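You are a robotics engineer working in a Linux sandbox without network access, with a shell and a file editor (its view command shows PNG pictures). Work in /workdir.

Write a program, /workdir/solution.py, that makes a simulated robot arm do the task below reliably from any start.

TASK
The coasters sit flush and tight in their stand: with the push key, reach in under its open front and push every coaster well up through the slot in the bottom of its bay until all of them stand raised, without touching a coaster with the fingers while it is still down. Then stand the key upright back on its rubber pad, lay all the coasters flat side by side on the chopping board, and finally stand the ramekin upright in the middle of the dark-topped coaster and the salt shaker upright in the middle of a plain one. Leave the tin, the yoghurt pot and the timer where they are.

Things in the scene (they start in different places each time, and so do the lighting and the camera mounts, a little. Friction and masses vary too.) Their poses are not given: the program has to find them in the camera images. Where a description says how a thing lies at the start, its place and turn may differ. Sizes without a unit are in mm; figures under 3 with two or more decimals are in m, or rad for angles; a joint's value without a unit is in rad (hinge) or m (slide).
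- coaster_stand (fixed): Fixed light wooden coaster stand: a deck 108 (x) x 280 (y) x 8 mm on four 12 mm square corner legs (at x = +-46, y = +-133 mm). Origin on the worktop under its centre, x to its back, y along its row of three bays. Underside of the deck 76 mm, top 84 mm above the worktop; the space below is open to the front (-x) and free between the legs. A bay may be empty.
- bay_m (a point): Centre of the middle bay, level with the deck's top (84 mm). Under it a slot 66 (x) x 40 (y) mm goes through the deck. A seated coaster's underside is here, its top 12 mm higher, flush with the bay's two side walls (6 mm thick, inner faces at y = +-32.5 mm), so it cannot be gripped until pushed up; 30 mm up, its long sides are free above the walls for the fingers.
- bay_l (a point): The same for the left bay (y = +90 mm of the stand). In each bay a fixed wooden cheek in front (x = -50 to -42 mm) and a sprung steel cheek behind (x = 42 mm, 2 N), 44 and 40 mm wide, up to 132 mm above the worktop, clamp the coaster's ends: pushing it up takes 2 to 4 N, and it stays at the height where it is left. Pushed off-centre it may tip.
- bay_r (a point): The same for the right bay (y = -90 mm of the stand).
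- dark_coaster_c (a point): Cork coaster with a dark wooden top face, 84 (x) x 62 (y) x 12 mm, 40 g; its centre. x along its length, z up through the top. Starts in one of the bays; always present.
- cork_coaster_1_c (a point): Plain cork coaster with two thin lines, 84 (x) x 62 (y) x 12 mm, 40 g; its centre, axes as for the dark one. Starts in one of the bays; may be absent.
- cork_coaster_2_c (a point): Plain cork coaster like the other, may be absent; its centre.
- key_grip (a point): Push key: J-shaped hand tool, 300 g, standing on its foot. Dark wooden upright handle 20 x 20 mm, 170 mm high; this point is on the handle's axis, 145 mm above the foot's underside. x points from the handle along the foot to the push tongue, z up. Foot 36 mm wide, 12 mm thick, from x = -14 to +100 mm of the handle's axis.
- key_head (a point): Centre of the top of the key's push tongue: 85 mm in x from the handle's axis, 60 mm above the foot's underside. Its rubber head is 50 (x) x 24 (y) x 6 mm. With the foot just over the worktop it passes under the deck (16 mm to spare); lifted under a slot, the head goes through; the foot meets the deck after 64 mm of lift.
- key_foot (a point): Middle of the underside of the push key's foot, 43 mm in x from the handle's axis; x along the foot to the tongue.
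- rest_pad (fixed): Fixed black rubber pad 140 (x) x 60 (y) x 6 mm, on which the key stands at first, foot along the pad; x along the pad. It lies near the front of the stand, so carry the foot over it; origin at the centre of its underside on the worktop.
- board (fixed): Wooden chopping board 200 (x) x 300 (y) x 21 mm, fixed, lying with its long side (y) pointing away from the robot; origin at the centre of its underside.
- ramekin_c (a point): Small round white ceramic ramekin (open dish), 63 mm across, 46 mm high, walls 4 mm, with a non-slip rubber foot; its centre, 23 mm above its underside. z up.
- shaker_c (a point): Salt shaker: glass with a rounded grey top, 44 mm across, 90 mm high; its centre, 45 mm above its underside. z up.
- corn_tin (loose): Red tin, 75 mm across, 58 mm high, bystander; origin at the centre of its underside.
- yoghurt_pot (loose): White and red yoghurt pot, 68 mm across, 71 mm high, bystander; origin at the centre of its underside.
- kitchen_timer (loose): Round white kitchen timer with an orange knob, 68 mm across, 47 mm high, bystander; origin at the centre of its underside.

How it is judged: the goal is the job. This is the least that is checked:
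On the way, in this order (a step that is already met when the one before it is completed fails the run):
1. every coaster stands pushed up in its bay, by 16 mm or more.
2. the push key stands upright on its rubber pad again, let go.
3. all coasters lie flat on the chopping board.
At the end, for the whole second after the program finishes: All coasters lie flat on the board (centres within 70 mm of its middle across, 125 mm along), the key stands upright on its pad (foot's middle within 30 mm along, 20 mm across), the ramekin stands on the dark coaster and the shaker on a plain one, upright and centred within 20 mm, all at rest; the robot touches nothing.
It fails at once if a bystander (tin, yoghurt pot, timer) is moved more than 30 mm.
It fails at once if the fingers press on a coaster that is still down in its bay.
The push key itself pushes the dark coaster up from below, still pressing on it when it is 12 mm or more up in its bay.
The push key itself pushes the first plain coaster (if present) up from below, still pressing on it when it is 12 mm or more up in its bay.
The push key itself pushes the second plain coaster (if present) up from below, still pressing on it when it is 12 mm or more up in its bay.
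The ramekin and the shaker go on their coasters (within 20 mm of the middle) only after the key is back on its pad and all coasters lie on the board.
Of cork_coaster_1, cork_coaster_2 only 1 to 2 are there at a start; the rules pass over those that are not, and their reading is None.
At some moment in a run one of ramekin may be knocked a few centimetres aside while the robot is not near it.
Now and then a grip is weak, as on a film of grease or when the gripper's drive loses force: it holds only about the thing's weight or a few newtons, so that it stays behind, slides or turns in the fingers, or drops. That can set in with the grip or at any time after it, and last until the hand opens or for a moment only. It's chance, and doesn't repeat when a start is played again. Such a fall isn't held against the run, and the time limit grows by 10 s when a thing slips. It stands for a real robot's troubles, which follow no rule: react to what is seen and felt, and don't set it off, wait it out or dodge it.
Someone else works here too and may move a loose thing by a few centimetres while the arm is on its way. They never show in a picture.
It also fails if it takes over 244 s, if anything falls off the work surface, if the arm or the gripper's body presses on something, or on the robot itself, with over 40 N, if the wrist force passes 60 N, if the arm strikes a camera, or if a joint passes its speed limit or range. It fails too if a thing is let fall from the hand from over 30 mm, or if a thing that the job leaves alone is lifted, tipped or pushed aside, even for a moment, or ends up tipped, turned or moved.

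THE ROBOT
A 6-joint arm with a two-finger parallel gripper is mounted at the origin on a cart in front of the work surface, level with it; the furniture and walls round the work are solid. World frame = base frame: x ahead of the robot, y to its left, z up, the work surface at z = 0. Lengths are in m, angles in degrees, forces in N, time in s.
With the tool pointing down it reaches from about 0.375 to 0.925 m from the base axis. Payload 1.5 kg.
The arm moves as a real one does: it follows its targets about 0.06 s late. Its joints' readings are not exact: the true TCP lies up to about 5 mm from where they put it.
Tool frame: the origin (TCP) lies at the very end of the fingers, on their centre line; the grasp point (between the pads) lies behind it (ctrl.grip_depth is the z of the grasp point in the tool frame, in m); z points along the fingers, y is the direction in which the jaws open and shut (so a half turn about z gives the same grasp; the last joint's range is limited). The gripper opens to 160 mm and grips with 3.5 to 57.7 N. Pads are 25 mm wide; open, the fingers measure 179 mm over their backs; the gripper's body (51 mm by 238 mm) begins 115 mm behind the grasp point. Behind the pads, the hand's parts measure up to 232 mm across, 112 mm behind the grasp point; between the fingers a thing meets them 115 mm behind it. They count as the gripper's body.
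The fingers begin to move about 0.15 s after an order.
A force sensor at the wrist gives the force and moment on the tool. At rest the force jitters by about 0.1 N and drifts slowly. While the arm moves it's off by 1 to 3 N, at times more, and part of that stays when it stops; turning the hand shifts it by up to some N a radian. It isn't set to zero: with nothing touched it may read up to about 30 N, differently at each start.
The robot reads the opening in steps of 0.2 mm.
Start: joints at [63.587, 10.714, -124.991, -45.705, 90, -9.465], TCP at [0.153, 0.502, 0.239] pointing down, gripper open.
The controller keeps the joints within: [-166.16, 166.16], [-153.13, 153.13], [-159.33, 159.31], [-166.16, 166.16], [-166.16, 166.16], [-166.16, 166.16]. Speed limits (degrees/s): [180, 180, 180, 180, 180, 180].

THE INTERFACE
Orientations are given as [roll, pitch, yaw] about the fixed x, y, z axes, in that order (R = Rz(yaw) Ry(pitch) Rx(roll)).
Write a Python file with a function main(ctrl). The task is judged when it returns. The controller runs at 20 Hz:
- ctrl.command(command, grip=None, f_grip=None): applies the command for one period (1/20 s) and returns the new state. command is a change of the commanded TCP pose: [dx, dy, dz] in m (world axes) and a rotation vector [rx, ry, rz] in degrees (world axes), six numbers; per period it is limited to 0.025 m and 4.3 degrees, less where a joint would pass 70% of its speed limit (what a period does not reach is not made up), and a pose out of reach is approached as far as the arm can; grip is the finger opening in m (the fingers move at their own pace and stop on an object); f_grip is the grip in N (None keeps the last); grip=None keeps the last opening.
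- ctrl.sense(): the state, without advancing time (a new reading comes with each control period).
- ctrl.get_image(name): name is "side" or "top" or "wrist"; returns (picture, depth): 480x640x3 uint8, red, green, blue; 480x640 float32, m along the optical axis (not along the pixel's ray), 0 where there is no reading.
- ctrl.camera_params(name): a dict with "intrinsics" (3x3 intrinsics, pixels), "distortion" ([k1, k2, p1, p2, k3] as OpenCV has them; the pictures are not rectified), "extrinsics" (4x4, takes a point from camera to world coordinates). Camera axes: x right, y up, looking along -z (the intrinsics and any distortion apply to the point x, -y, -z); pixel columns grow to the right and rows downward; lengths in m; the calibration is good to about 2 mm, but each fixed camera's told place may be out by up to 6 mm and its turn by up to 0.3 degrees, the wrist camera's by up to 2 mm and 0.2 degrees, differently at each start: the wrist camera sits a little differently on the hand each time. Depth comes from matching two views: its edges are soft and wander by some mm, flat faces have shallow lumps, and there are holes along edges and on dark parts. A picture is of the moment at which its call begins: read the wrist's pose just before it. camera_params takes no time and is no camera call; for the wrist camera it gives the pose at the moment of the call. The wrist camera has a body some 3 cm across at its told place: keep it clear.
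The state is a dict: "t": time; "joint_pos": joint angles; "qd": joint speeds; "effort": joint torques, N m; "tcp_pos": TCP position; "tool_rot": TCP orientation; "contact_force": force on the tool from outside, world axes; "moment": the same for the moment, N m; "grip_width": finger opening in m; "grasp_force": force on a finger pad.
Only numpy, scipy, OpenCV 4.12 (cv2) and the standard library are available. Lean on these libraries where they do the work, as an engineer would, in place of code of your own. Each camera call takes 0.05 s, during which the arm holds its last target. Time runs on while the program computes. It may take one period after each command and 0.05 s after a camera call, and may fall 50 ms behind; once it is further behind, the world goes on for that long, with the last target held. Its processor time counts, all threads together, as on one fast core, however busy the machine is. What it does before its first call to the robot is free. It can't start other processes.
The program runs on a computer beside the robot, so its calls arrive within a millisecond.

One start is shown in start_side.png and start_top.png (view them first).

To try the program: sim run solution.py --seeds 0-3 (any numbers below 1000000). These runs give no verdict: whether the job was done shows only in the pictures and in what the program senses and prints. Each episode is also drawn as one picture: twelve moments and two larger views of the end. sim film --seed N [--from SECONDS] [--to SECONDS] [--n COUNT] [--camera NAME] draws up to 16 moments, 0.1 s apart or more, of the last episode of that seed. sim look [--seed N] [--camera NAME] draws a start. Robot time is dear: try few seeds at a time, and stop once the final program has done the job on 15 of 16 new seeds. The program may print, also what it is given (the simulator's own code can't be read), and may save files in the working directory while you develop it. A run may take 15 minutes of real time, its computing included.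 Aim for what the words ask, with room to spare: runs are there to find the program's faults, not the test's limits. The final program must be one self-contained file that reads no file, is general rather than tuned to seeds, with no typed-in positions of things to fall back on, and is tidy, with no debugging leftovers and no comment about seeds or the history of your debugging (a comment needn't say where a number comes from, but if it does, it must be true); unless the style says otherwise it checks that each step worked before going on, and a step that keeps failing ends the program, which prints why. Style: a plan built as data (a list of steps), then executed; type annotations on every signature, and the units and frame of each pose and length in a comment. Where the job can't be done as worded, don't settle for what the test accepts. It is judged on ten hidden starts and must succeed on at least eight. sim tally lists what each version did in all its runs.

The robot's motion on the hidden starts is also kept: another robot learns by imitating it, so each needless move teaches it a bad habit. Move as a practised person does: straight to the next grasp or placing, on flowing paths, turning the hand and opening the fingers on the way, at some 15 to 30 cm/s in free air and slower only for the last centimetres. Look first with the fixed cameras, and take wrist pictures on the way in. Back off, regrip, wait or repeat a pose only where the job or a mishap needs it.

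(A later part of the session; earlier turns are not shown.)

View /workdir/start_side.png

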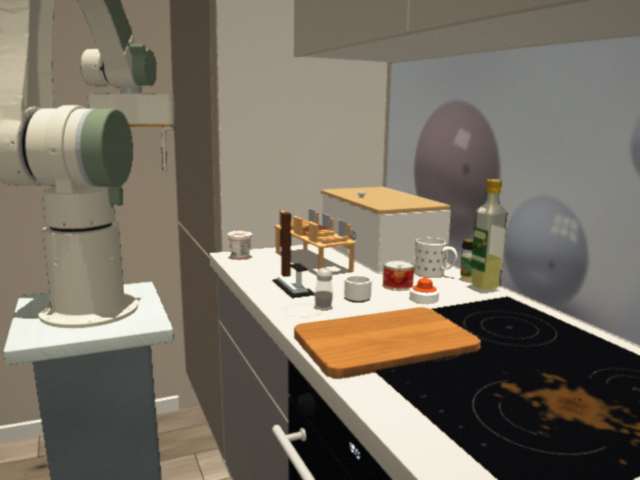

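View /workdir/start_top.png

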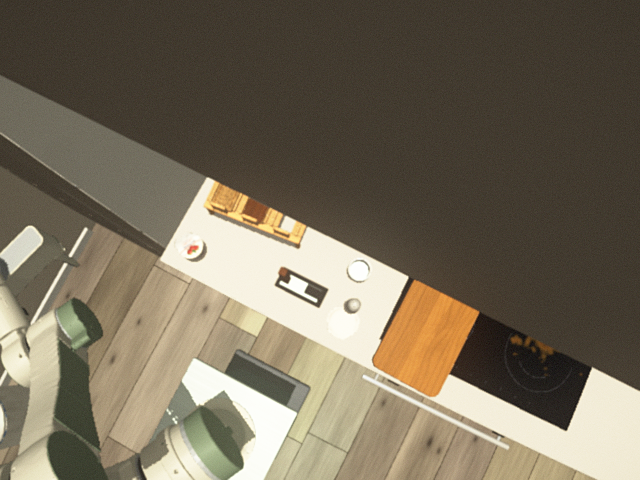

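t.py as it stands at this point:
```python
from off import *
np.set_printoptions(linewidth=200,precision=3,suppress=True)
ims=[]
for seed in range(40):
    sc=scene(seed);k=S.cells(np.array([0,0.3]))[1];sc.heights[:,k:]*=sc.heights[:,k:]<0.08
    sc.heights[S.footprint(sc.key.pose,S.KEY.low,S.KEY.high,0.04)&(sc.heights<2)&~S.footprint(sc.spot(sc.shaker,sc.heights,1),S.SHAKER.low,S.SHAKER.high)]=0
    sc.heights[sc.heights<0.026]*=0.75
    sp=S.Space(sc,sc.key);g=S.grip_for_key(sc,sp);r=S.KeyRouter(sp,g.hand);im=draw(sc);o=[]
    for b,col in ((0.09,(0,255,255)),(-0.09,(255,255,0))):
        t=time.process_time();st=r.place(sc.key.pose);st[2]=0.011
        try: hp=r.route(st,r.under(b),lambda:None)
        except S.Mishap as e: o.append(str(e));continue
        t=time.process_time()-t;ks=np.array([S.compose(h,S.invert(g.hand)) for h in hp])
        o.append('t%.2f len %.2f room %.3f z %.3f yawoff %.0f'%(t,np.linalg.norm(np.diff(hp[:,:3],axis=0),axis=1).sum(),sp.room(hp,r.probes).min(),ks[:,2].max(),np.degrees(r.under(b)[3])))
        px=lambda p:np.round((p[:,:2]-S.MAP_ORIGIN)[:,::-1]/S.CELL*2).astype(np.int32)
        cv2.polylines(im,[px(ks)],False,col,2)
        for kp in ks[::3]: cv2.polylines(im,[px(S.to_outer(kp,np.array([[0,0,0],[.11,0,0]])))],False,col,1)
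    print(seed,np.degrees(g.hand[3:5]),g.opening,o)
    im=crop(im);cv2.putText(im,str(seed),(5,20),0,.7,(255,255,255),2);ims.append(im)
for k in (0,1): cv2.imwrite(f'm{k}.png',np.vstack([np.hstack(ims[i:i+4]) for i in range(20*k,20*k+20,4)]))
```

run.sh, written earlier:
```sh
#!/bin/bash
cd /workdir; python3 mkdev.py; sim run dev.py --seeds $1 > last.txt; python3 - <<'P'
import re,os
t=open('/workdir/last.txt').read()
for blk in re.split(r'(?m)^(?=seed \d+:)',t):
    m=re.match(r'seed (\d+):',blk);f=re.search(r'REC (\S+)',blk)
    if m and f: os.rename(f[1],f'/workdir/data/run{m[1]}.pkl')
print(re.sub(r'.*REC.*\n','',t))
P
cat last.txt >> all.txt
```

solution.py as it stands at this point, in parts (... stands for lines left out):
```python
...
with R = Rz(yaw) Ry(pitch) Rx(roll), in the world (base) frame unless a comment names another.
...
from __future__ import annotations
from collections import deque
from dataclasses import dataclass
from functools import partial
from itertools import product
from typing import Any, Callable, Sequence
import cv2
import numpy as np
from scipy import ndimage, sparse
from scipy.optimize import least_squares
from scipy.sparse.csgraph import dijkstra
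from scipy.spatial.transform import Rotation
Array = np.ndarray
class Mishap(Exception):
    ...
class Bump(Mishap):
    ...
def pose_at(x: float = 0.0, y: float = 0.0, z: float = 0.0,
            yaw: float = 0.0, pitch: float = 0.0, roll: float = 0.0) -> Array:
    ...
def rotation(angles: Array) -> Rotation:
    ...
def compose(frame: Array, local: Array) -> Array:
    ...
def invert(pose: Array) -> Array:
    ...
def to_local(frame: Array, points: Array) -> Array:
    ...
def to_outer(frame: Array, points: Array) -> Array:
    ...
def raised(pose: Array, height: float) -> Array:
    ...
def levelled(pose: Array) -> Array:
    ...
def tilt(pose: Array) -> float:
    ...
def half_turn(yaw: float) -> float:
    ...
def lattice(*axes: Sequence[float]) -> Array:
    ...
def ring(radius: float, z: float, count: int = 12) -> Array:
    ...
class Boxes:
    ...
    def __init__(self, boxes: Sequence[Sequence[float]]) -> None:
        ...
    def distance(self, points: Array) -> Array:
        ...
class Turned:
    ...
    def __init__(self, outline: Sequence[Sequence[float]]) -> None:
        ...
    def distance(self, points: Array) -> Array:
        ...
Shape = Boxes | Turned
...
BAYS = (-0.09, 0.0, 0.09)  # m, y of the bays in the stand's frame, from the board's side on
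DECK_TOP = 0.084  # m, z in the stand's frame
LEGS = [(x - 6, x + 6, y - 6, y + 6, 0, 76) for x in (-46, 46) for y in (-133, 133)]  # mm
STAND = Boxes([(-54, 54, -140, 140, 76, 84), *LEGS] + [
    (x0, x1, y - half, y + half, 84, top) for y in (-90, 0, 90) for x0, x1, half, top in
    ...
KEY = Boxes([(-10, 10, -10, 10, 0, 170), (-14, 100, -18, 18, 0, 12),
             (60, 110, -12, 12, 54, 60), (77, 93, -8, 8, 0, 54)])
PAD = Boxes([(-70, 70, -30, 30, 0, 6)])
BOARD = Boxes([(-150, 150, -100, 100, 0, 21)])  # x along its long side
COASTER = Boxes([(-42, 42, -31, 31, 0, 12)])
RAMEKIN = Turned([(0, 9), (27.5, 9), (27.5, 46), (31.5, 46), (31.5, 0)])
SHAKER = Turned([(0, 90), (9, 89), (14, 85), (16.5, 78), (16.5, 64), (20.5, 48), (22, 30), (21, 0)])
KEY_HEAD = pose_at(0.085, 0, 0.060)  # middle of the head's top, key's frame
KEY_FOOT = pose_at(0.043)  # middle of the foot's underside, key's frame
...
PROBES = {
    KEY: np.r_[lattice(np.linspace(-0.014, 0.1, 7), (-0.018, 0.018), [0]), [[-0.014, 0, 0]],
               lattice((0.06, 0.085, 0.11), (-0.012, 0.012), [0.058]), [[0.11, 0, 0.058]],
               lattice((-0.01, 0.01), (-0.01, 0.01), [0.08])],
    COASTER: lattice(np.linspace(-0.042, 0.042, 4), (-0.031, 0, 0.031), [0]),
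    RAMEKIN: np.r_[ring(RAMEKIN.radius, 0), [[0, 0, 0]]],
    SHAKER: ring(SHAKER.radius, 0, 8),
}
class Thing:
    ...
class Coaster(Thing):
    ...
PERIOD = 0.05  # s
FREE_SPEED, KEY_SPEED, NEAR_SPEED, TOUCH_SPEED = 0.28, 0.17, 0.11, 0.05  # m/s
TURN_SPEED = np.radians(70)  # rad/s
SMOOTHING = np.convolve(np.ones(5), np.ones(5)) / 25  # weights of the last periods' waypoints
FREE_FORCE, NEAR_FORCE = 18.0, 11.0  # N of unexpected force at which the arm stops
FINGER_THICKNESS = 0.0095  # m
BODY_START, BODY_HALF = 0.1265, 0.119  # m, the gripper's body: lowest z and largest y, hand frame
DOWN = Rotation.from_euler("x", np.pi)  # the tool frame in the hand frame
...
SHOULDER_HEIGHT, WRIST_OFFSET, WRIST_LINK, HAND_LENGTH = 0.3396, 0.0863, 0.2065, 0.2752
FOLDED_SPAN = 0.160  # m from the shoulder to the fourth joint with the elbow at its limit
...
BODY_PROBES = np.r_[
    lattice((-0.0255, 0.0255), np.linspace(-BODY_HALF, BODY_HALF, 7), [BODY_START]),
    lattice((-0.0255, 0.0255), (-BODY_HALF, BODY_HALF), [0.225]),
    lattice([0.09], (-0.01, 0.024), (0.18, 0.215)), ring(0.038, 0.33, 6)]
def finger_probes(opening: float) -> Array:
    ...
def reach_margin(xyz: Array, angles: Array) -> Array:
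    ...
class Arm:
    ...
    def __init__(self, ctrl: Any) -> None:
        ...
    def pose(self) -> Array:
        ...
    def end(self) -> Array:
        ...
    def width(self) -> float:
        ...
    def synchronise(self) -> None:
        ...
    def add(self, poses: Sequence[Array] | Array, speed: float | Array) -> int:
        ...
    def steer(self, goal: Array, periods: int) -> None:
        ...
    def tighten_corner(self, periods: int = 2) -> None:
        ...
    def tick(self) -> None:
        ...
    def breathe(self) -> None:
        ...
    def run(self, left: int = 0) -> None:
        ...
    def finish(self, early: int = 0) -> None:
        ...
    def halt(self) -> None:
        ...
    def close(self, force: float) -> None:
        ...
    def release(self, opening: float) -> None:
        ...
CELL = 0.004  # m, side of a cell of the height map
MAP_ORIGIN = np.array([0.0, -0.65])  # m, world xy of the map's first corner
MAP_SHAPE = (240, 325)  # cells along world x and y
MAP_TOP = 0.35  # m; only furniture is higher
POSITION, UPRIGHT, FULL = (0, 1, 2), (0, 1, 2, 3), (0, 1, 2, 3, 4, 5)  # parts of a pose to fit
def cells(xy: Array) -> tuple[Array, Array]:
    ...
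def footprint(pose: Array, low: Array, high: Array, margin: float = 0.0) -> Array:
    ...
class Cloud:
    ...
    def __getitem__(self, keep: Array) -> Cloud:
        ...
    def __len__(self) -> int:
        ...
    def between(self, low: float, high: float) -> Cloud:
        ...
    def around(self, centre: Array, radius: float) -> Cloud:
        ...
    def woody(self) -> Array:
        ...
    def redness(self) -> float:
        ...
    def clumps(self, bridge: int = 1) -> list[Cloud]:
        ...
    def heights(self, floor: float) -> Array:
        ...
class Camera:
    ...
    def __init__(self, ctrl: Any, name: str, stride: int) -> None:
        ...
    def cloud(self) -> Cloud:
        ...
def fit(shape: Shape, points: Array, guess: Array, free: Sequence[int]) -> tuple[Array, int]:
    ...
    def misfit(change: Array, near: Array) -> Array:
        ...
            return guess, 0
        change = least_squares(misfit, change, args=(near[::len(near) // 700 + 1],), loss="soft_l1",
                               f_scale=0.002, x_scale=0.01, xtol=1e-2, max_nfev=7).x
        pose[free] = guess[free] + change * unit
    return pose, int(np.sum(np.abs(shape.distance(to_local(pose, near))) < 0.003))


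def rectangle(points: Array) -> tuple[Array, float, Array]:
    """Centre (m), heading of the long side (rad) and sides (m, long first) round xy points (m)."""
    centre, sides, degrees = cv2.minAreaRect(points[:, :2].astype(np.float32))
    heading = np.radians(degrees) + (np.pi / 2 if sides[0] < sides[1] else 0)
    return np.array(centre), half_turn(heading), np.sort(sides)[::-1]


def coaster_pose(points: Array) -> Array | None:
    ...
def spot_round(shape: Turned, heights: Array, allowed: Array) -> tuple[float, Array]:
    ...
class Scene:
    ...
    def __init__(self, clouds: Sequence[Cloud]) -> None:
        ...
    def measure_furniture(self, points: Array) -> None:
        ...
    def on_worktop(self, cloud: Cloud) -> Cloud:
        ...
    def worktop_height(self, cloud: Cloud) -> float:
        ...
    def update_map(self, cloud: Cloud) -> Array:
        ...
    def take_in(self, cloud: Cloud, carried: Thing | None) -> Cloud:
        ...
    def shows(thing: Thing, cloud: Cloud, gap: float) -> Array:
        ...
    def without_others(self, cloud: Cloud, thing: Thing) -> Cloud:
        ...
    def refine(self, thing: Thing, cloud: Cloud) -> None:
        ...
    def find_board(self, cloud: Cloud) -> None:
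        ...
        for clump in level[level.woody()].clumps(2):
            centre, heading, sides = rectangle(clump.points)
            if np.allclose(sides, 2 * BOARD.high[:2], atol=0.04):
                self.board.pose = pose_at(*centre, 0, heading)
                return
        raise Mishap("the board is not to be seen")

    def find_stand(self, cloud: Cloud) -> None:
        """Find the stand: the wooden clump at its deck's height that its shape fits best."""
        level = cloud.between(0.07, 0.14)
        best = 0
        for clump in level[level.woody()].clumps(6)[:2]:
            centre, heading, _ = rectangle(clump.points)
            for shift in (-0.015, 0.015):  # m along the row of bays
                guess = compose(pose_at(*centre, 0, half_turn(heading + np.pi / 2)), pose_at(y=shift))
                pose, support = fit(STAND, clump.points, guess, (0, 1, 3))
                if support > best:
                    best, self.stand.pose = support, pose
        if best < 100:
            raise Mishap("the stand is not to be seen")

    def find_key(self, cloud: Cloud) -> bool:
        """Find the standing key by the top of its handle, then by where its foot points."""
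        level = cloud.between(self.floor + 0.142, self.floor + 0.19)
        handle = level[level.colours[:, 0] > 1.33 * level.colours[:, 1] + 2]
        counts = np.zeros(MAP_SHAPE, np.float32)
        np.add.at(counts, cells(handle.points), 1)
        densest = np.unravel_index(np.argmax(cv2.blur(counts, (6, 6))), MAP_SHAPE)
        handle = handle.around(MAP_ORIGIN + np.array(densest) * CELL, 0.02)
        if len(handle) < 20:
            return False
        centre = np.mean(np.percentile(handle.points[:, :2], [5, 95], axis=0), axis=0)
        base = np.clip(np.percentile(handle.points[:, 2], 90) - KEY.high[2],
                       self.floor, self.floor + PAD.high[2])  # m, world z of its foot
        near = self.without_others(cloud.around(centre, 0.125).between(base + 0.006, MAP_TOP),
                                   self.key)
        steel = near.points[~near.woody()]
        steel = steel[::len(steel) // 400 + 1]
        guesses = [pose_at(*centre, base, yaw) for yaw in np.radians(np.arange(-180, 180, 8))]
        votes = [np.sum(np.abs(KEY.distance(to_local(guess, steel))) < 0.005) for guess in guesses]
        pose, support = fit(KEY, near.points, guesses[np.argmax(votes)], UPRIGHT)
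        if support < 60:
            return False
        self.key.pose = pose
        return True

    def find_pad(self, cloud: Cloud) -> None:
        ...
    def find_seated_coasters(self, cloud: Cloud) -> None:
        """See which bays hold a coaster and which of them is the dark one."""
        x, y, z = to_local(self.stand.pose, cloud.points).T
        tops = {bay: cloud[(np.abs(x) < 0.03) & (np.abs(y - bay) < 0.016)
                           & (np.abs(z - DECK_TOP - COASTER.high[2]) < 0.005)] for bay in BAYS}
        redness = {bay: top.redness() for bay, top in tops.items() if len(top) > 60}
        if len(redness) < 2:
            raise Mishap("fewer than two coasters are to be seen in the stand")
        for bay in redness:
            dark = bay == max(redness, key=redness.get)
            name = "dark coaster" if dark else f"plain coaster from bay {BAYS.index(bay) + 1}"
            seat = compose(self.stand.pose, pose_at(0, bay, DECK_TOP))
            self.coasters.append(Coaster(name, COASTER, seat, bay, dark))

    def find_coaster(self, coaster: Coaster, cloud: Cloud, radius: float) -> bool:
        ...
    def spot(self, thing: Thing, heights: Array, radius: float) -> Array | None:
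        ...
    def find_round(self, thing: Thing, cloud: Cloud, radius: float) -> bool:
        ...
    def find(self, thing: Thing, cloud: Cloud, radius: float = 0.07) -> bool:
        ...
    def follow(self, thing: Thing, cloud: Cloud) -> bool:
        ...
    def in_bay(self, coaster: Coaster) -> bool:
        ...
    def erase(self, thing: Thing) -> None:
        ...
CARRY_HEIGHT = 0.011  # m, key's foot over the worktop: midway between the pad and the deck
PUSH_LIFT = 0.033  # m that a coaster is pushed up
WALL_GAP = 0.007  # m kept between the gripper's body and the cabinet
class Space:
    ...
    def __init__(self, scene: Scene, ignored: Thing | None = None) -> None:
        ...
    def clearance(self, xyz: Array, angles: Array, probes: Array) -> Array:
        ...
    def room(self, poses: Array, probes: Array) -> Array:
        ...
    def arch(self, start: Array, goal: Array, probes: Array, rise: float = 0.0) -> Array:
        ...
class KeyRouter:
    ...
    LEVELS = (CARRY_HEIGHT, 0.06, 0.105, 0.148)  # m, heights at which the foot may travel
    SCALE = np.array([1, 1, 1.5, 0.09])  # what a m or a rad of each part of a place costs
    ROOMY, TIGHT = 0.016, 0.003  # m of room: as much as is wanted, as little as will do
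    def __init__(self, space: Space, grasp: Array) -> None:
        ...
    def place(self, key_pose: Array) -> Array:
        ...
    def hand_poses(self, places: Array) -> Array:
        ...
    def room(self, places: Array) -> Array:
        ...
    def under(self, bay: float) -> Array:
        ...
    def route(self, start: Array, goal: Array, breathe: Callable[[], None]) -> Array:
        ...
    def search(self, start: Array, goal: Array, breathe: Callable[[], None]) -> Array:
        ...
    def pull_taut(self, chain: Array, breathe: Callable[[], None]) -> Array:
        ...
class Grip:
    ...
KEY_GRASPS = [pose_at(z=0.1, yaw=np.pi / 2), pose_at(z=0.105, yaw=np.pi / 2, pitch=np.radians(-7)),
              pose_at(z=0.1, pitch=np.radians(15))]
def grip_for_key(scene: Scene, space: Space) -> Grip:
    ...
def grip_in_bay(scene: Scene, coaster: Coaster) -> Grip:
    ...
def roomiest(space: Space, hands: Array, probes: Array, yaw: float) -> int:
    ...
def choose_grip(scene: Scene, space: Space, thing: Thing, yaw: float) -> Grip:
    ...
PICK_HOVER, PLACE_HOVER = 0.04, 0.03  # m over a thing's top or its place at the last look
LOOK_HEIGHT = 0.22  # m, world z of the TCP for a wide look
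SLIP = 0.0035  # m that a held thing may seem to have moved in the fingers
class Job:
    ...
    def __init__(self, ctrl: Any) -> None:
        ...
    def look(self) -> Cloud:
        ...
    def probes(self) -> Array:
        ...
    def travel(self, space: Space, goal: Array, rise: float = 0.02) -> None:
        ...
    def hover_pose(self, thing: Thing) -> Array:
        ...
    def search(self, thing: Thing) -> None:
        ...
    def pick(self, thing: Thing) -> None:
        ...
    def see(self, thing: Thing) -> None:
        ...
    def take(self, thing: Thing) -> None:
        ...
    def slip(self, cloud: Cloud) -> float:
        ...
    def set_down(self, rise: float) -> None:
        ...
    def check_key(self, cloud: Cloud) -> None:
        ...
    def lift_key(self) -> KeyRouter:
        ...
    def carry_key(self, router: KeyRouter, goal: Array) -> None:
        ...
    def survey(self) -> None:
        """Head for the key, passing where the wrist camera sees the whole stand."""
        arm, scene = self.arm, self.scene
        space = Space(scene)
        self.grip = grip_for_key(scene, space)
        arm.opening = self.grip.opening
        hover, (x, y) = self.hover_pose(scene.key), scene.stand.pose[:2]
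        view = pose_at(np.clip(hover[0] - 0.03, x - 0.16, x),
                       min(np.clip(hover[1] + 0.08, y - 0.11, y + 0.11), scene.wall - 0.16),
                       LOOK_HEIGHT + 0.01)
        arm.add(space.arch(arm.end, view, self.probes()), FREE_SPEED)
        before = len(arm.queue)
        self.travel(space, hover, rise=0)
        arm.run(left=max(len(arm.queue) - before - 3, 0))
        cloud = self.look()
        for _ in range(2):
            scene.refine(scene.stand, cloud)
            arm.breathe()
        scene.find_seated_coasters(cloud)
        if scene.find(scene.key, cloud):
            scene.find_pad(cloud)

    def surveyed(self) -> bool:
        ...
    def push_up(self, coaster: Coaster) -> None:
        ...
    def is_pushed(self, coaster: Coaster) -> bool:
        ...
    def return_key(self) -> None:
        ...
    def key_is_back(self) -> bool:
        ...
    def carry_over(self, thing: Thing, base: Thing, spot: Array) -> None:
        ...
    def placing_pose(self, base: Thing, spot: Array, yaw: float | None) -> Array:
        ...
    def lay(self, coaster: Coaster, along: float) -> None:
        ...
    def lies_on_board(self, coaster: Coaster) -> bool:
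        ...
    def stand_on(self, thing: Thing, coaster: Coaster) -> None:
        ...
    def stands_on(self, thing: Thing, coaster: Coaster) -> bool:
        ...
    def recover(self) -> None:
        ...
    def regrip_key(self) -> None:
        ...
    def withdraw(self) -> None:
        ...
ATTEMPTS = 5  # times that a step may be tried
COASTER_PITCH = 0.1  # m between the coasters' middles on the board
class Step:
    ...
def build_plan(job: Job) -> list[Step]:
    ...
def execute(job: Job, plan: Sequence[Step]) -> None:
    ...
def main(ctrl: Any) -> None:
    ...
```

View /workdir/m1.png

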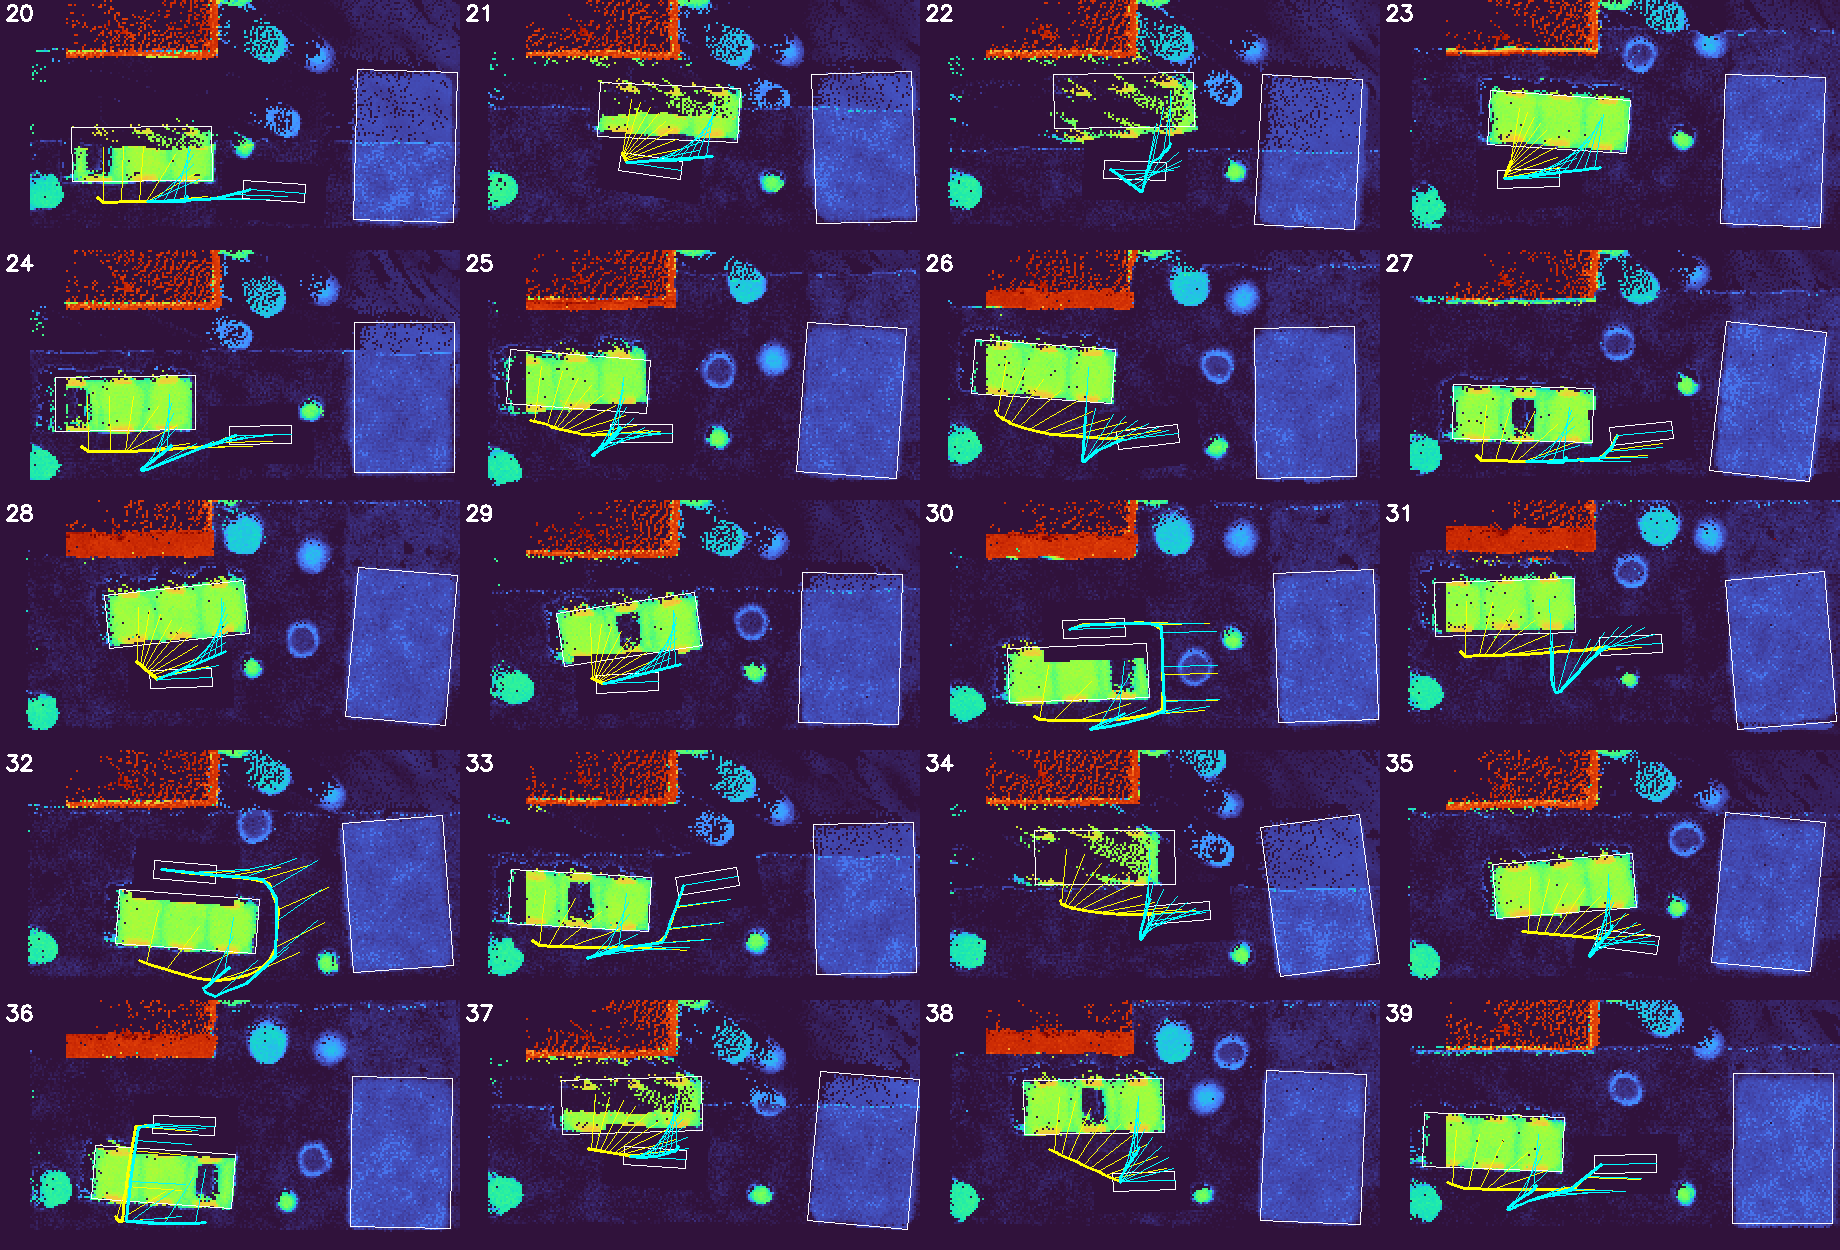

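```bash
cd /workdir; python3 - <<'E'
s=open('solution.py').read()
a=s.index('    def find_stand(');b=s.index('    def find_key(')
s=s[:a]+'''    def find_stand(self, cloud: Cloud) -> None:
        """Find the stand: the wood at its deck's height, near where it was seen before."""
        level = cloud.between(0.07, 0.14)
        clumps = level[level.woody()].clumps(6)
        if not clumps or len(clumps[0]) < 300:
            raise Mishap("the stand is not to be seen")
        points = clumps[0].points
        if self.stand.pose is None:
            centre, heading, _ = rectangle(points)
            self.stand.pose = pose_at(*centre, 0, half_turn(heading + np.pi / 2))
        shifts = lattice(np.arange(-3, 4) * 0.007, np.arange(-5, 6) * 0.008, [0],
                         np.radians([-4, 0, 4]), [0], [0])  # poses in the stand's frame
        guess = best_guess(STAND, points, self.stand.pose + shifts)
        self.stand.pose, _ = fit(STAND, points, guess, UPRIGHT)

'''+s[b:]
s=s.replace('''def rectangle(''','''def best_guess(shape: Shape, points: Array, guesses: Array) -> Array:
    """The pose among `guesses` that lays the shape closest to most of the world points (m)."""
    points = points[::len(points) // 200 + 1]
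    local = (points - guesses[:, None, :3]) @ rotation(guesses[:, 3:]).as_matrix()
    gaps = np.abs(shape.distance(local.reshape(-1, 3))).reshape(len(guesses), -1)
    return guesses[np.argmin(np.minimum(gaps, 0.01).sum(1))]


def rectangle(''')
s=s.replace('''        steel = near.points[~near.woody()]
        steel = steel[::len(steel) // 400 + 1]
        guesses = [pose_at(*centre, base, yaw) for yaw in np.radians(np.arange(-180, 180, 8))]
        votes = [np.sum(np.abs(KEY.distance(to_local(guess, steel))) < 0.005) for guess in guesses]
        pose, support = fit(KEY, near.points, guesses[np.argmax(votes)], UPRIGHT)
''','''        guesses = np.array([pose_at(*centre, base, yaw) for yaw in np.arange(-np.pi, np.pi, 0.12)])
        guess = best_guess(KEY, near.points[~near.woody()], guesses)
        pose, support = fit(KEY, near.points, guess, UPRIGHT)
''')
s=s.replace('''        for _ in range(2):
            scene.refine(scene.stand, cloud)
            arm.breathe()
        scene.find_seated''','''        scene.find_stand(cloud[~scene.shows(scene.key, cloud, 0.015)])
        arm.breathe()
        scene.find_seated''')
open('solution.py','w').write(s)
E
OMP_NUM_THREADS=1 OPENBLAS_NUM_THREADS=1 python3 off.py | cut -c1-8,45- | sed -n '5p;8p;21,23p;33,38p'; time ./run.sh 2
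```

```text
4 0.27 e0.577, 0.177, -0.001, -5.5] [0.417, 0.102, 0.005, -87.0] [0.499, -0.347, 0.0, -3.0]
7 0.31 e0.593, 0.208, -0.0, -3.6] [0.443, 0.134, 0.007, -88.5] [0.507, -0.353, 0.0, 0.6]
20 0.28 [0.491, 0.139, 0.002, 0.9] [0.42, -0.072, 0.008, -94.0] [0.507, -0.382, 0.0, -1.8]
21 0.26 [0.575, 0.01, 0.001, -2.1] [0.474, 0.095, 0.006, -98.6] [0.504, -0.379, 0.0, 1.7]
22 0.25 [0.578, 0.02, 0.0, 4.1] [0.461, 0.047, 0.007, -92.7] [0.495, -0.348, 0.0, -2.9]
32 0.27 [0.452, 0.055, 0.0, -5.2] [0.559, 0.107, 0.01, -95.0] [0.51, -0.367, 0.0, 4.2]
33 0.25 [0.499, 0.189, 0.0, -3.6] [0.528, -0.018, 0.005, -80.0] [0.502, -0.381, 0.0, 1.4]
34 0.24 [0.588, 0.077, -0.001, -2.5] [0.47, -0.041, 0.007, -86.4] [0.508, -0.371, 0.0, 7.7]
35 0.33 [0.526, 0.064, 0.0, 4.2] [0.421, -0.018, 0.006, -97.1] [0.515, -0.348, 0.0, -5.4]
36 0.28 [0.441, 0.104, -0.0, -4.0] [0.55, 0.109, 0.006, -90.7] [0.494, -0.374, 0.0, -0.9]
37 0.45 [0.588, 0.086, 0.001, 1.5] [0.487, 0.087, 0.005, -93.9] [0.499, -0.379, 0.0, -4.7]
seed 2: ran (3.82 s, 0.22 s of it while the program computed)
  peaks (forces smoothed over 0.04 s; joint_speed as a share of its limit): {'wrist_N': 6.85, 'joint_speed': 0.24}
  printed:
       0.7 s  survey the stand on the way to the key
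    Traceback (most recent call last):
      File "/workdir/dev.py", line 1411, in main
        try: _main(W())
             ~~~~~^^^^^
      File "/workdir/dev.py", line 1379, in main
        execute(job, build_plan(job))
                     ~~~~~~~~~~^^^^^
      File "/workdir/dev.py", line 1340, in build_plan
        dark = next(coaster for coaster in scene.coasters if coaster.dark)
    StopIteration
seed 2 drawn, picture: /workdir/pics/film_42_2.png
1 run


real	0m17.147s
user	0m0.080s
sys	0m0.020s
```

```bash
cd /workdir; wc -l solution.py; sed -i 's/Coaster(name, COASTER, seat, bay, dark)/Coaster(name, COASTER, seat, bay=bay, dark=dark)/' solution.py
cat > rep.py <<'E'
import sys,pickle,numpy as np,cv2
np.set_printoptions(linewidth=200,precision=1,suppress=True)
def load(seed): return pickle.load(open(f'data/run{seed}.pkl','rb'))
def f(p): return None if p is None else np.r_[p[:3]*1000,np.degrees(p[3:])]
def events(r,t0=0,t1=999,names=('find','follow','refine','slip')):
    for t,n,pi,th,b,a,res,dt in r['ev']:
        if t0<=t<=t1 and n in names: print('%6.2f %-7s pic%-3d %-24s'%(t,n,pi,th),f(a),'d',None if a is None or b is None else f(a-b),res if not isinstance(res,float) else round(res*1000,1),'%.0fms'%(dt*1000))
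def plot(r,t0=0,t1=999,fn='m.png'):
    st=[c[3] for c in r['cmd'] if t0<=c[3]['t']<=t1];T=np.array([s['t'] for s in st]);P=np.array([s['tcp_pos'] for s in st])
    V=np.r_[0,np.linalg.norm(np.diff(P,axis=0),axis=1)/np.diff(T)];F=np.array([s['contact_force'] for s in st]);M=np.array([s['moment'] for s in st])
    rows=[('pos',P,-0.45,0.7),('speed',V[:,None],0,0.4),('force',F-np.median(F[:10],0),-12,12),('moment',M-np.median(M[:10],0),-1.5,1.5),('width mm, grasp N',np.array([[s['grip_width']*1000,s['grasp_force']] for s in st]),0,110)]
    W,H=1900,200;img=np.full((H*len(rows),W,3),255,np.uint8);X=lambda t:((t-T[0])/(T[-1]-T[0])*(W-1))
    for i,(n,Y,lo,hi) in enumerate(rows):
        for t in np.arange(np.ceil(T[0]),T[-1],1 if T[-1]-T[0]<40 else 2): cv2.line(img,(int(X(t)),i*H),(int(X(t)),i*H+H),(230,230,230));cv2.putText(img,'%d'%t,(int(X(t)),i*H+H-4),0,.35,(0,0,0))
        for p in r['pics']: cv2.line(img,(int(X(p[1]['t'])),i*H),(int(X(p[1]['t'])),i*H+15),(200,0,200),2)
        y0=int(i*H+H-(0-lo)/(hi-lo)*H);cv2.line(img,(0,y0),(W,y0),(180,180,180));cv2.line(img,(0,i*H),(W,i*H),(0,0,0))
        for y,c in zip(Y.T,[(0,0,255),(0,160,0),(255,0,0)]): cv2.polylines(img,[np.c_[X(T),i*H+H-np.clip((y-lo)/(hi-lo),0,1)*H].astype(np.int32)],False,c)
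        cv2.putText(img,f'{n} {lo}..{hi}',(5,i*H+28),0,.5,(0,0,0))
    cv2.imwrite(fn,img)
def pics(r,idx,fn='m2.png',sc=0.75):
    ims=[]
    for i in idx:
        im=cv2.resize(r['pics'][i][3][...,::-1],None,fx=sc,fy=sc,interpolation=cv2.INTER_AREA);cv2.putText(im,'%d t=%.1f'%(i,r['pics'][i][1]['t']),(5,int(470*sc)),0,.6,(0,255,255),2);ims.append(im)
    n=int(3/sc)
    while len(ims)%n: ims.append(ims[0]*0)
    cv2.imwrite(fn,np.vstack([np.hstack(ims[i:i+n]) for i in range(0,len(ims),n)]))
if __name__=='__main__':
    r=load(sys.argv[1]);a=[float(x) for x in sys.argv[2:4]] or [0,999]
    events(r,*a);plot(r,*a);idx=[i for i,p in enumerate(r['pics']) if a[0]<=p[1]['t']<=a[1] and p[0]=='wrist'];pics(r,idx,sc=0.5 if len(idx)>16 else 0.75)
E
python3 rep.py 2; time ./run.sh 2; python3 rep.py 2
```

View /workdir/m.png

View /workdir/m2.png

```text
1383 solution.py
  2.52 find    pic2   key                      [430.2 149.7   3.8 -81.2   0.    0. ] d [-5.7 -0.2 -2.4 -0.6  0.   0. ] True 20ms
seed 2: ran (7.37 s, 0.32 s of it while the program computed)
  peaks (forces smoothed over 0.04 s; joint_speed as a share of its limit): {'wrist_N': 6.18, 'joint_speed': 0.35}
  printed:
       0.8 s  survey the stand on the way to the key
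       2.6 s  push up the plain coaster from bay 3
       6.0 s  mishap: the key has slipped in the fingers
    Traceback (most recent call last):
      File "/workdir/dev.py", line 1411, in main
        try: _main(W())
             ~~~~~^^^^^
      File "/workdir/dev.py", line 1379, in main
        execute(job, build_plan(job))
        ~~~~~~~^^^^^^^^^^^^^^^^^^^^^^
      File "/workdir/dev.py", line 1365, in execute
        job.recover()
        ~~~~~~~~~~~^^
      File "/workdir/dev.py", line 1295, in recover
        self.regrip_key()
        ~~~~~~~~~~~~~~~^^
      File "/workdir/dev.py", line 1301, in regrip_key
        foot = to_local(scene.pad.pose, to_outer(key.pose, PROBES[KEY][:14]))
      File "/workdir/dev.py", line 63, in to_local
        return (points - frame[:3]) @ rotation(frame[3:]).as_matrix()
                         ~~~~~^^^^
    TypeError: 'NoneType' object is not subscriptable
seed 2 drawn, picture: /workdir/pics/film_43_2.png
1 run

  2.62 find    pic2   key                      [430.7 149.7   3.8 -81.2   0.    0. ] d [-5.6 -0.3 -2.5 -1.1  0.   0. ] True 18ms
  2.97 find    pic3   key                      [429.8 149.4   4.1 -80.6   0.    0. ] d [-0.9 -0.3  0.3  0.6  0.   0. ] True 16ms
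  6.02 follow  pic4   key                      [452.7 218.6   9.6 -10.8   0.2  -0.2] d [ 0.2 -3.1 -3.3 -0.2  0.2 -0.8] True 32ms
  6.02 slip    pic4   None                     None d None 5.3 33ms
  6.07 follow  pic5   key                      [455.6 223.8   9.9  -6.9  -0.2  -0.1] d [ 1.  -0.  -0.   0.  -0.3  0. ] True 18ms
  6.07 slip    pic5   None                     None d None 1.1 19ms

real	0m20.853s
user	0m0.095s
sys	0m0.030s
```

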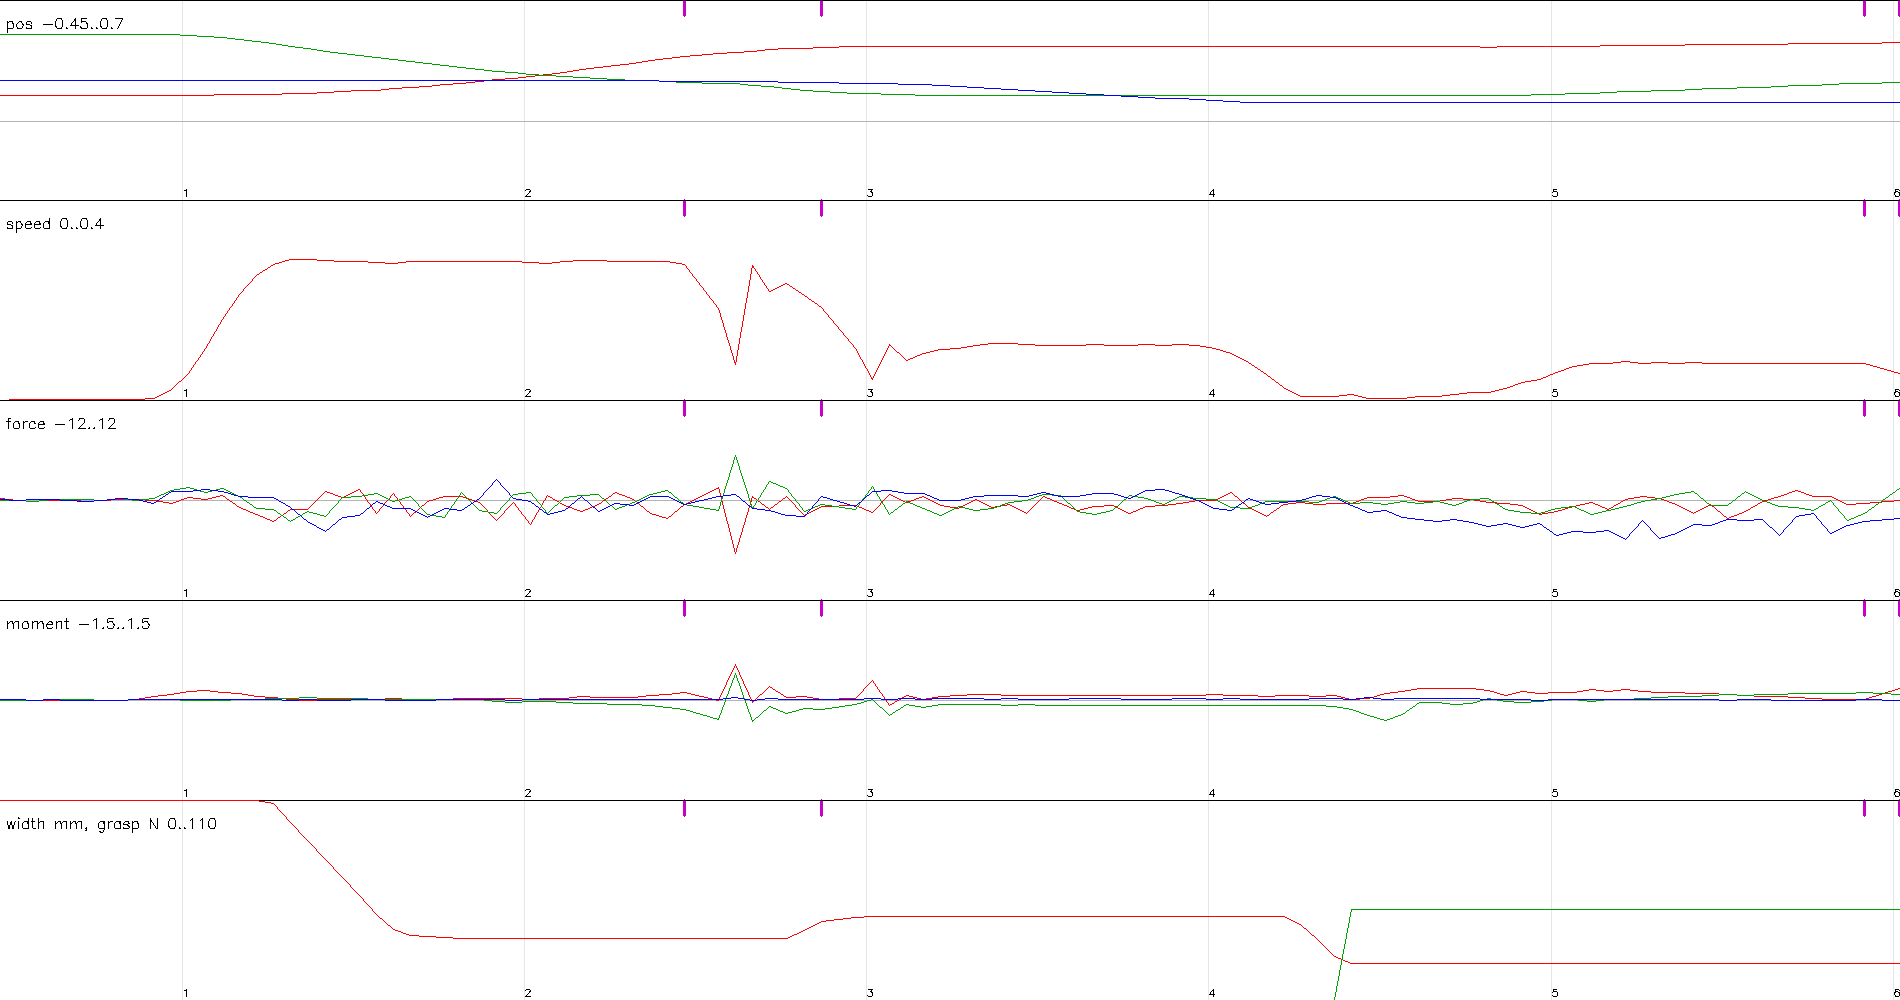

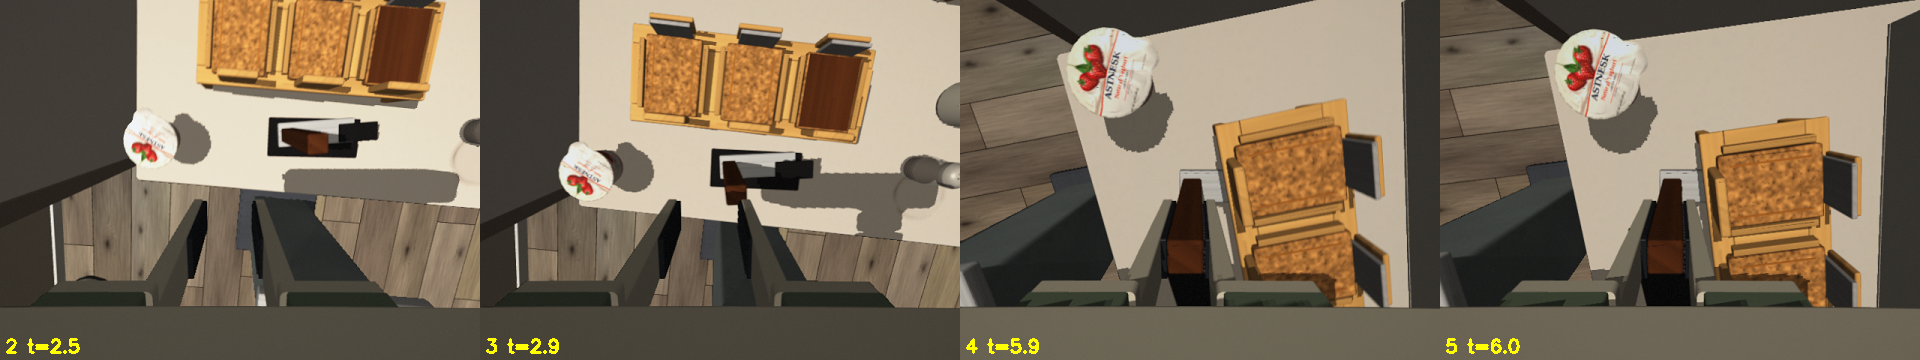

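```bash
cd /workdir; grep -c "" solution.py; grep -n "^class \|^def " solution.py | wc -l; cat > t.py <<'E'
from rep import *
import solution as S
from scipy.spatial.transform import Rotation as Ro
r=load(2)
class M:
    def __init__(s,p): s.p=p
    def camera_params(s,n): return s.p[2]
    def get_image(s,n): return s.p[3],s.p[4]
def cl(i): return S.Camera(M(r['pics'][i]),'wrist',2).cloud()
def hand(st): return np.r_[st['tcp_pos'],(Ro.from_euler('xyz',st['tool_rot'],degrees=True)*S.DOWN).as_euler('ZYX')]
for c in r['cmd']:
    if 3.9<c[3]['t']<5: print(round(c[3]['t'],2),f(hand(c[3])),c[0][:3]*1000,round(c[3]['grip_width']*1000,1))
for i in (2,3,4,5):
    c=cl(i);h=hand(r['pics'][i][1]);print(i,f(h))
    low=c.between(-.015,.012);print(' floor',np.median(low.points[low.colours[:,2]>60,2])*1000)
    k=c.around(h if i>3 else np.array([.43,.15]),0.02).between(.15,.19);k=k[k.colours[:,0]>1.33*k.colours[:,1]];k=k[k.points[:,2]>np.percentile(k.points[:,2],90)-.003];print(' top',len(k),np.median(k.points,0)*1000,np.percentile(k.points,[2,98],axis=0).mean(0)*1000)
    k=c.around(h if i>3 else np.array([.43,.15]),0.04).between(.011,.03);print(' foot',len(k),np.median(k.points[:,2])*1000)
    k=c.between(.09,.1);k=k[k.woody()];print(' coaster',np.median(k.points[:,2])*1000)
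    if i<4:
        low=c.around(np.array([.437,.107]),.14).between(-1,.007);print([(len(k),S.rectangle(k.points),np.median(k.points[:,2])) for k in low[low.colours.max(1)<45].clumps(3)])
E
python3 t.py
```

```text
1383
43
3.92 [431.4 152.1 131.    9.5  -0.7  -0.1] [ 0.   0.  -5.3] 46.1
3.97 [431.4 152.  125.5   9.5  -0.7  -0.1] [ 0.   0.  -4.8] 46.1
4.02 [431.3 152.  120.3   9.5  -0.6  -0.1] [ 0.   0.  -4.2] 46.1
4.07 [431.  152.  115.7   9.5  -0.5  -0.1] [ 0.   0.  -3.3] 46.1
4.12 [430.8 151.9 111.9   9.4  -0.5  -0.1] [ 0.   0.  -2.2] 46.1
4.17 [430.7 151.9 109.3   9.4  -0.5  -0.1] [ 0.   0.  -1.3] 46.1
4.22 [430.6 151.9 108.1   9.5  -0.5  -0.1] [ 0.   0.  -0.7] 46.1
4.27 [430.8 152.  107.8   9.5  -0.6  -0.1] [ 0.   0.  -0.2] 41.5
4.32 [431.1 151.9 108.1   9.5  -0.6  -0.1] [0. 0. 0.] 33.5
4.37 [431.3 151.9 108.3   9.4  -0.7  -0.1] [0. 0. 0.] 23.9
4.42 [431.2 151.4 108.4   9.4  -0.7  -0.1] [0. 0. 0.] 19.8
4.47 [431.1 151.4 108.4   9.4  -0.7  -0.1] [0. 0. 0.] 19.8
4.52 [431.  151.4 108.3   9.4  -0.7  -0.1] [0.  0.  0.1] 19.8
4.57 [430.9 151.4 108.4   9.4  -0.7  -0.1] [0.  0.  0.3] 19.8
4.62 [430.6 151.5 108.4   9.4  -0.6  -0.1] [0.  0.  0.5] 19.8
4.67 [430.3 151.5 108.7   9.4  -0.6  -0.1] [0.  0.  0.7] 19.8
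4.72 [430.1 151.4 109.2   9.4  -0.6  -0.1] [0.  0.1 0.8] 19.8
4.77 [429.9 151.4 110.    9.6  -0.5  -0.1] [0.1 0.4 0.8] 19.8
4.82 [429.7 151.4 110.7  10.   -0.5  -0.1] [0.3 0.9 0.7] 19.8
4.87 [430.3 151.7 111.7  10.8  -0.5  -0.1] [0.4 1.4 0.5] 19.8
4.92 [431.2 153.  112.5  12.2  -0.6  -0.1] [0.7 2.1 0.3] 19.8
4.97 [432.  154.9 112.9  14.2  -0.6  -0.1] [0.8 2.7 0.1] 19.8
2 [376.3 226.8 233.8   5.2  -0.5  -0.1]
 floor -2.448794981252722
 top 160 [431.2 150.8 174. ] [430.8 150.4 174. ]
 foot 142 15.888029830349037
 coaster 93.78318219330545
[(217, (array([0.4, 0.1]), np.float64(-1.482626311893965), array([0.1, 0.1])), np.float64(0.003913499962150013)), (154, (array([0.4, 0.1]), np.float64(-1.4244686410948701), array([0., 0.])), np.float64(0.003776523028554607))]
3 [427.6 173.4 224.6   6.9  -0.6  -0.1]
 floor -2.4217594728493106
 top 113 [432.7 151.2 174.4] [431.4 150.7 174.1]
 foot 217 16.06689980341569
 coaster 94.0333830322857
[(187, (array([0.4, 0.1]), np.float64(-1.4974122238779772), array([0.1, 0. ])), np.float64(0.00420888264450392)), (181, (array([0.4, 0.1]), np.float64(-1.4590543152234021), array([0.1, 0.1])), np.float64(0.004021245966430553)), (18, (array([0.5, 0. ]), np.float64(0.1721533907654471), array([0., 0.])), np.float64(0.0037782731032443284))]
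4 [452.2 220.7 112.9  79.5  -0.6  -0.1]
 floor -1.4753987420862147
 top 530 [452.1 221.  179.5] [452.  220.6 179.3]
 foot 356 21.540137407218857
 coaster 94.52082029303955
5 [453.9 225.7 113.2  83.3  -0.7  -0.1]
 floor -1.5050817142555628
 top 542 [453.7 226.1 179.8] [453.8 225.6 179.5]
 foot 327 22.0153497247868
 coaster 94.49374476697199
```

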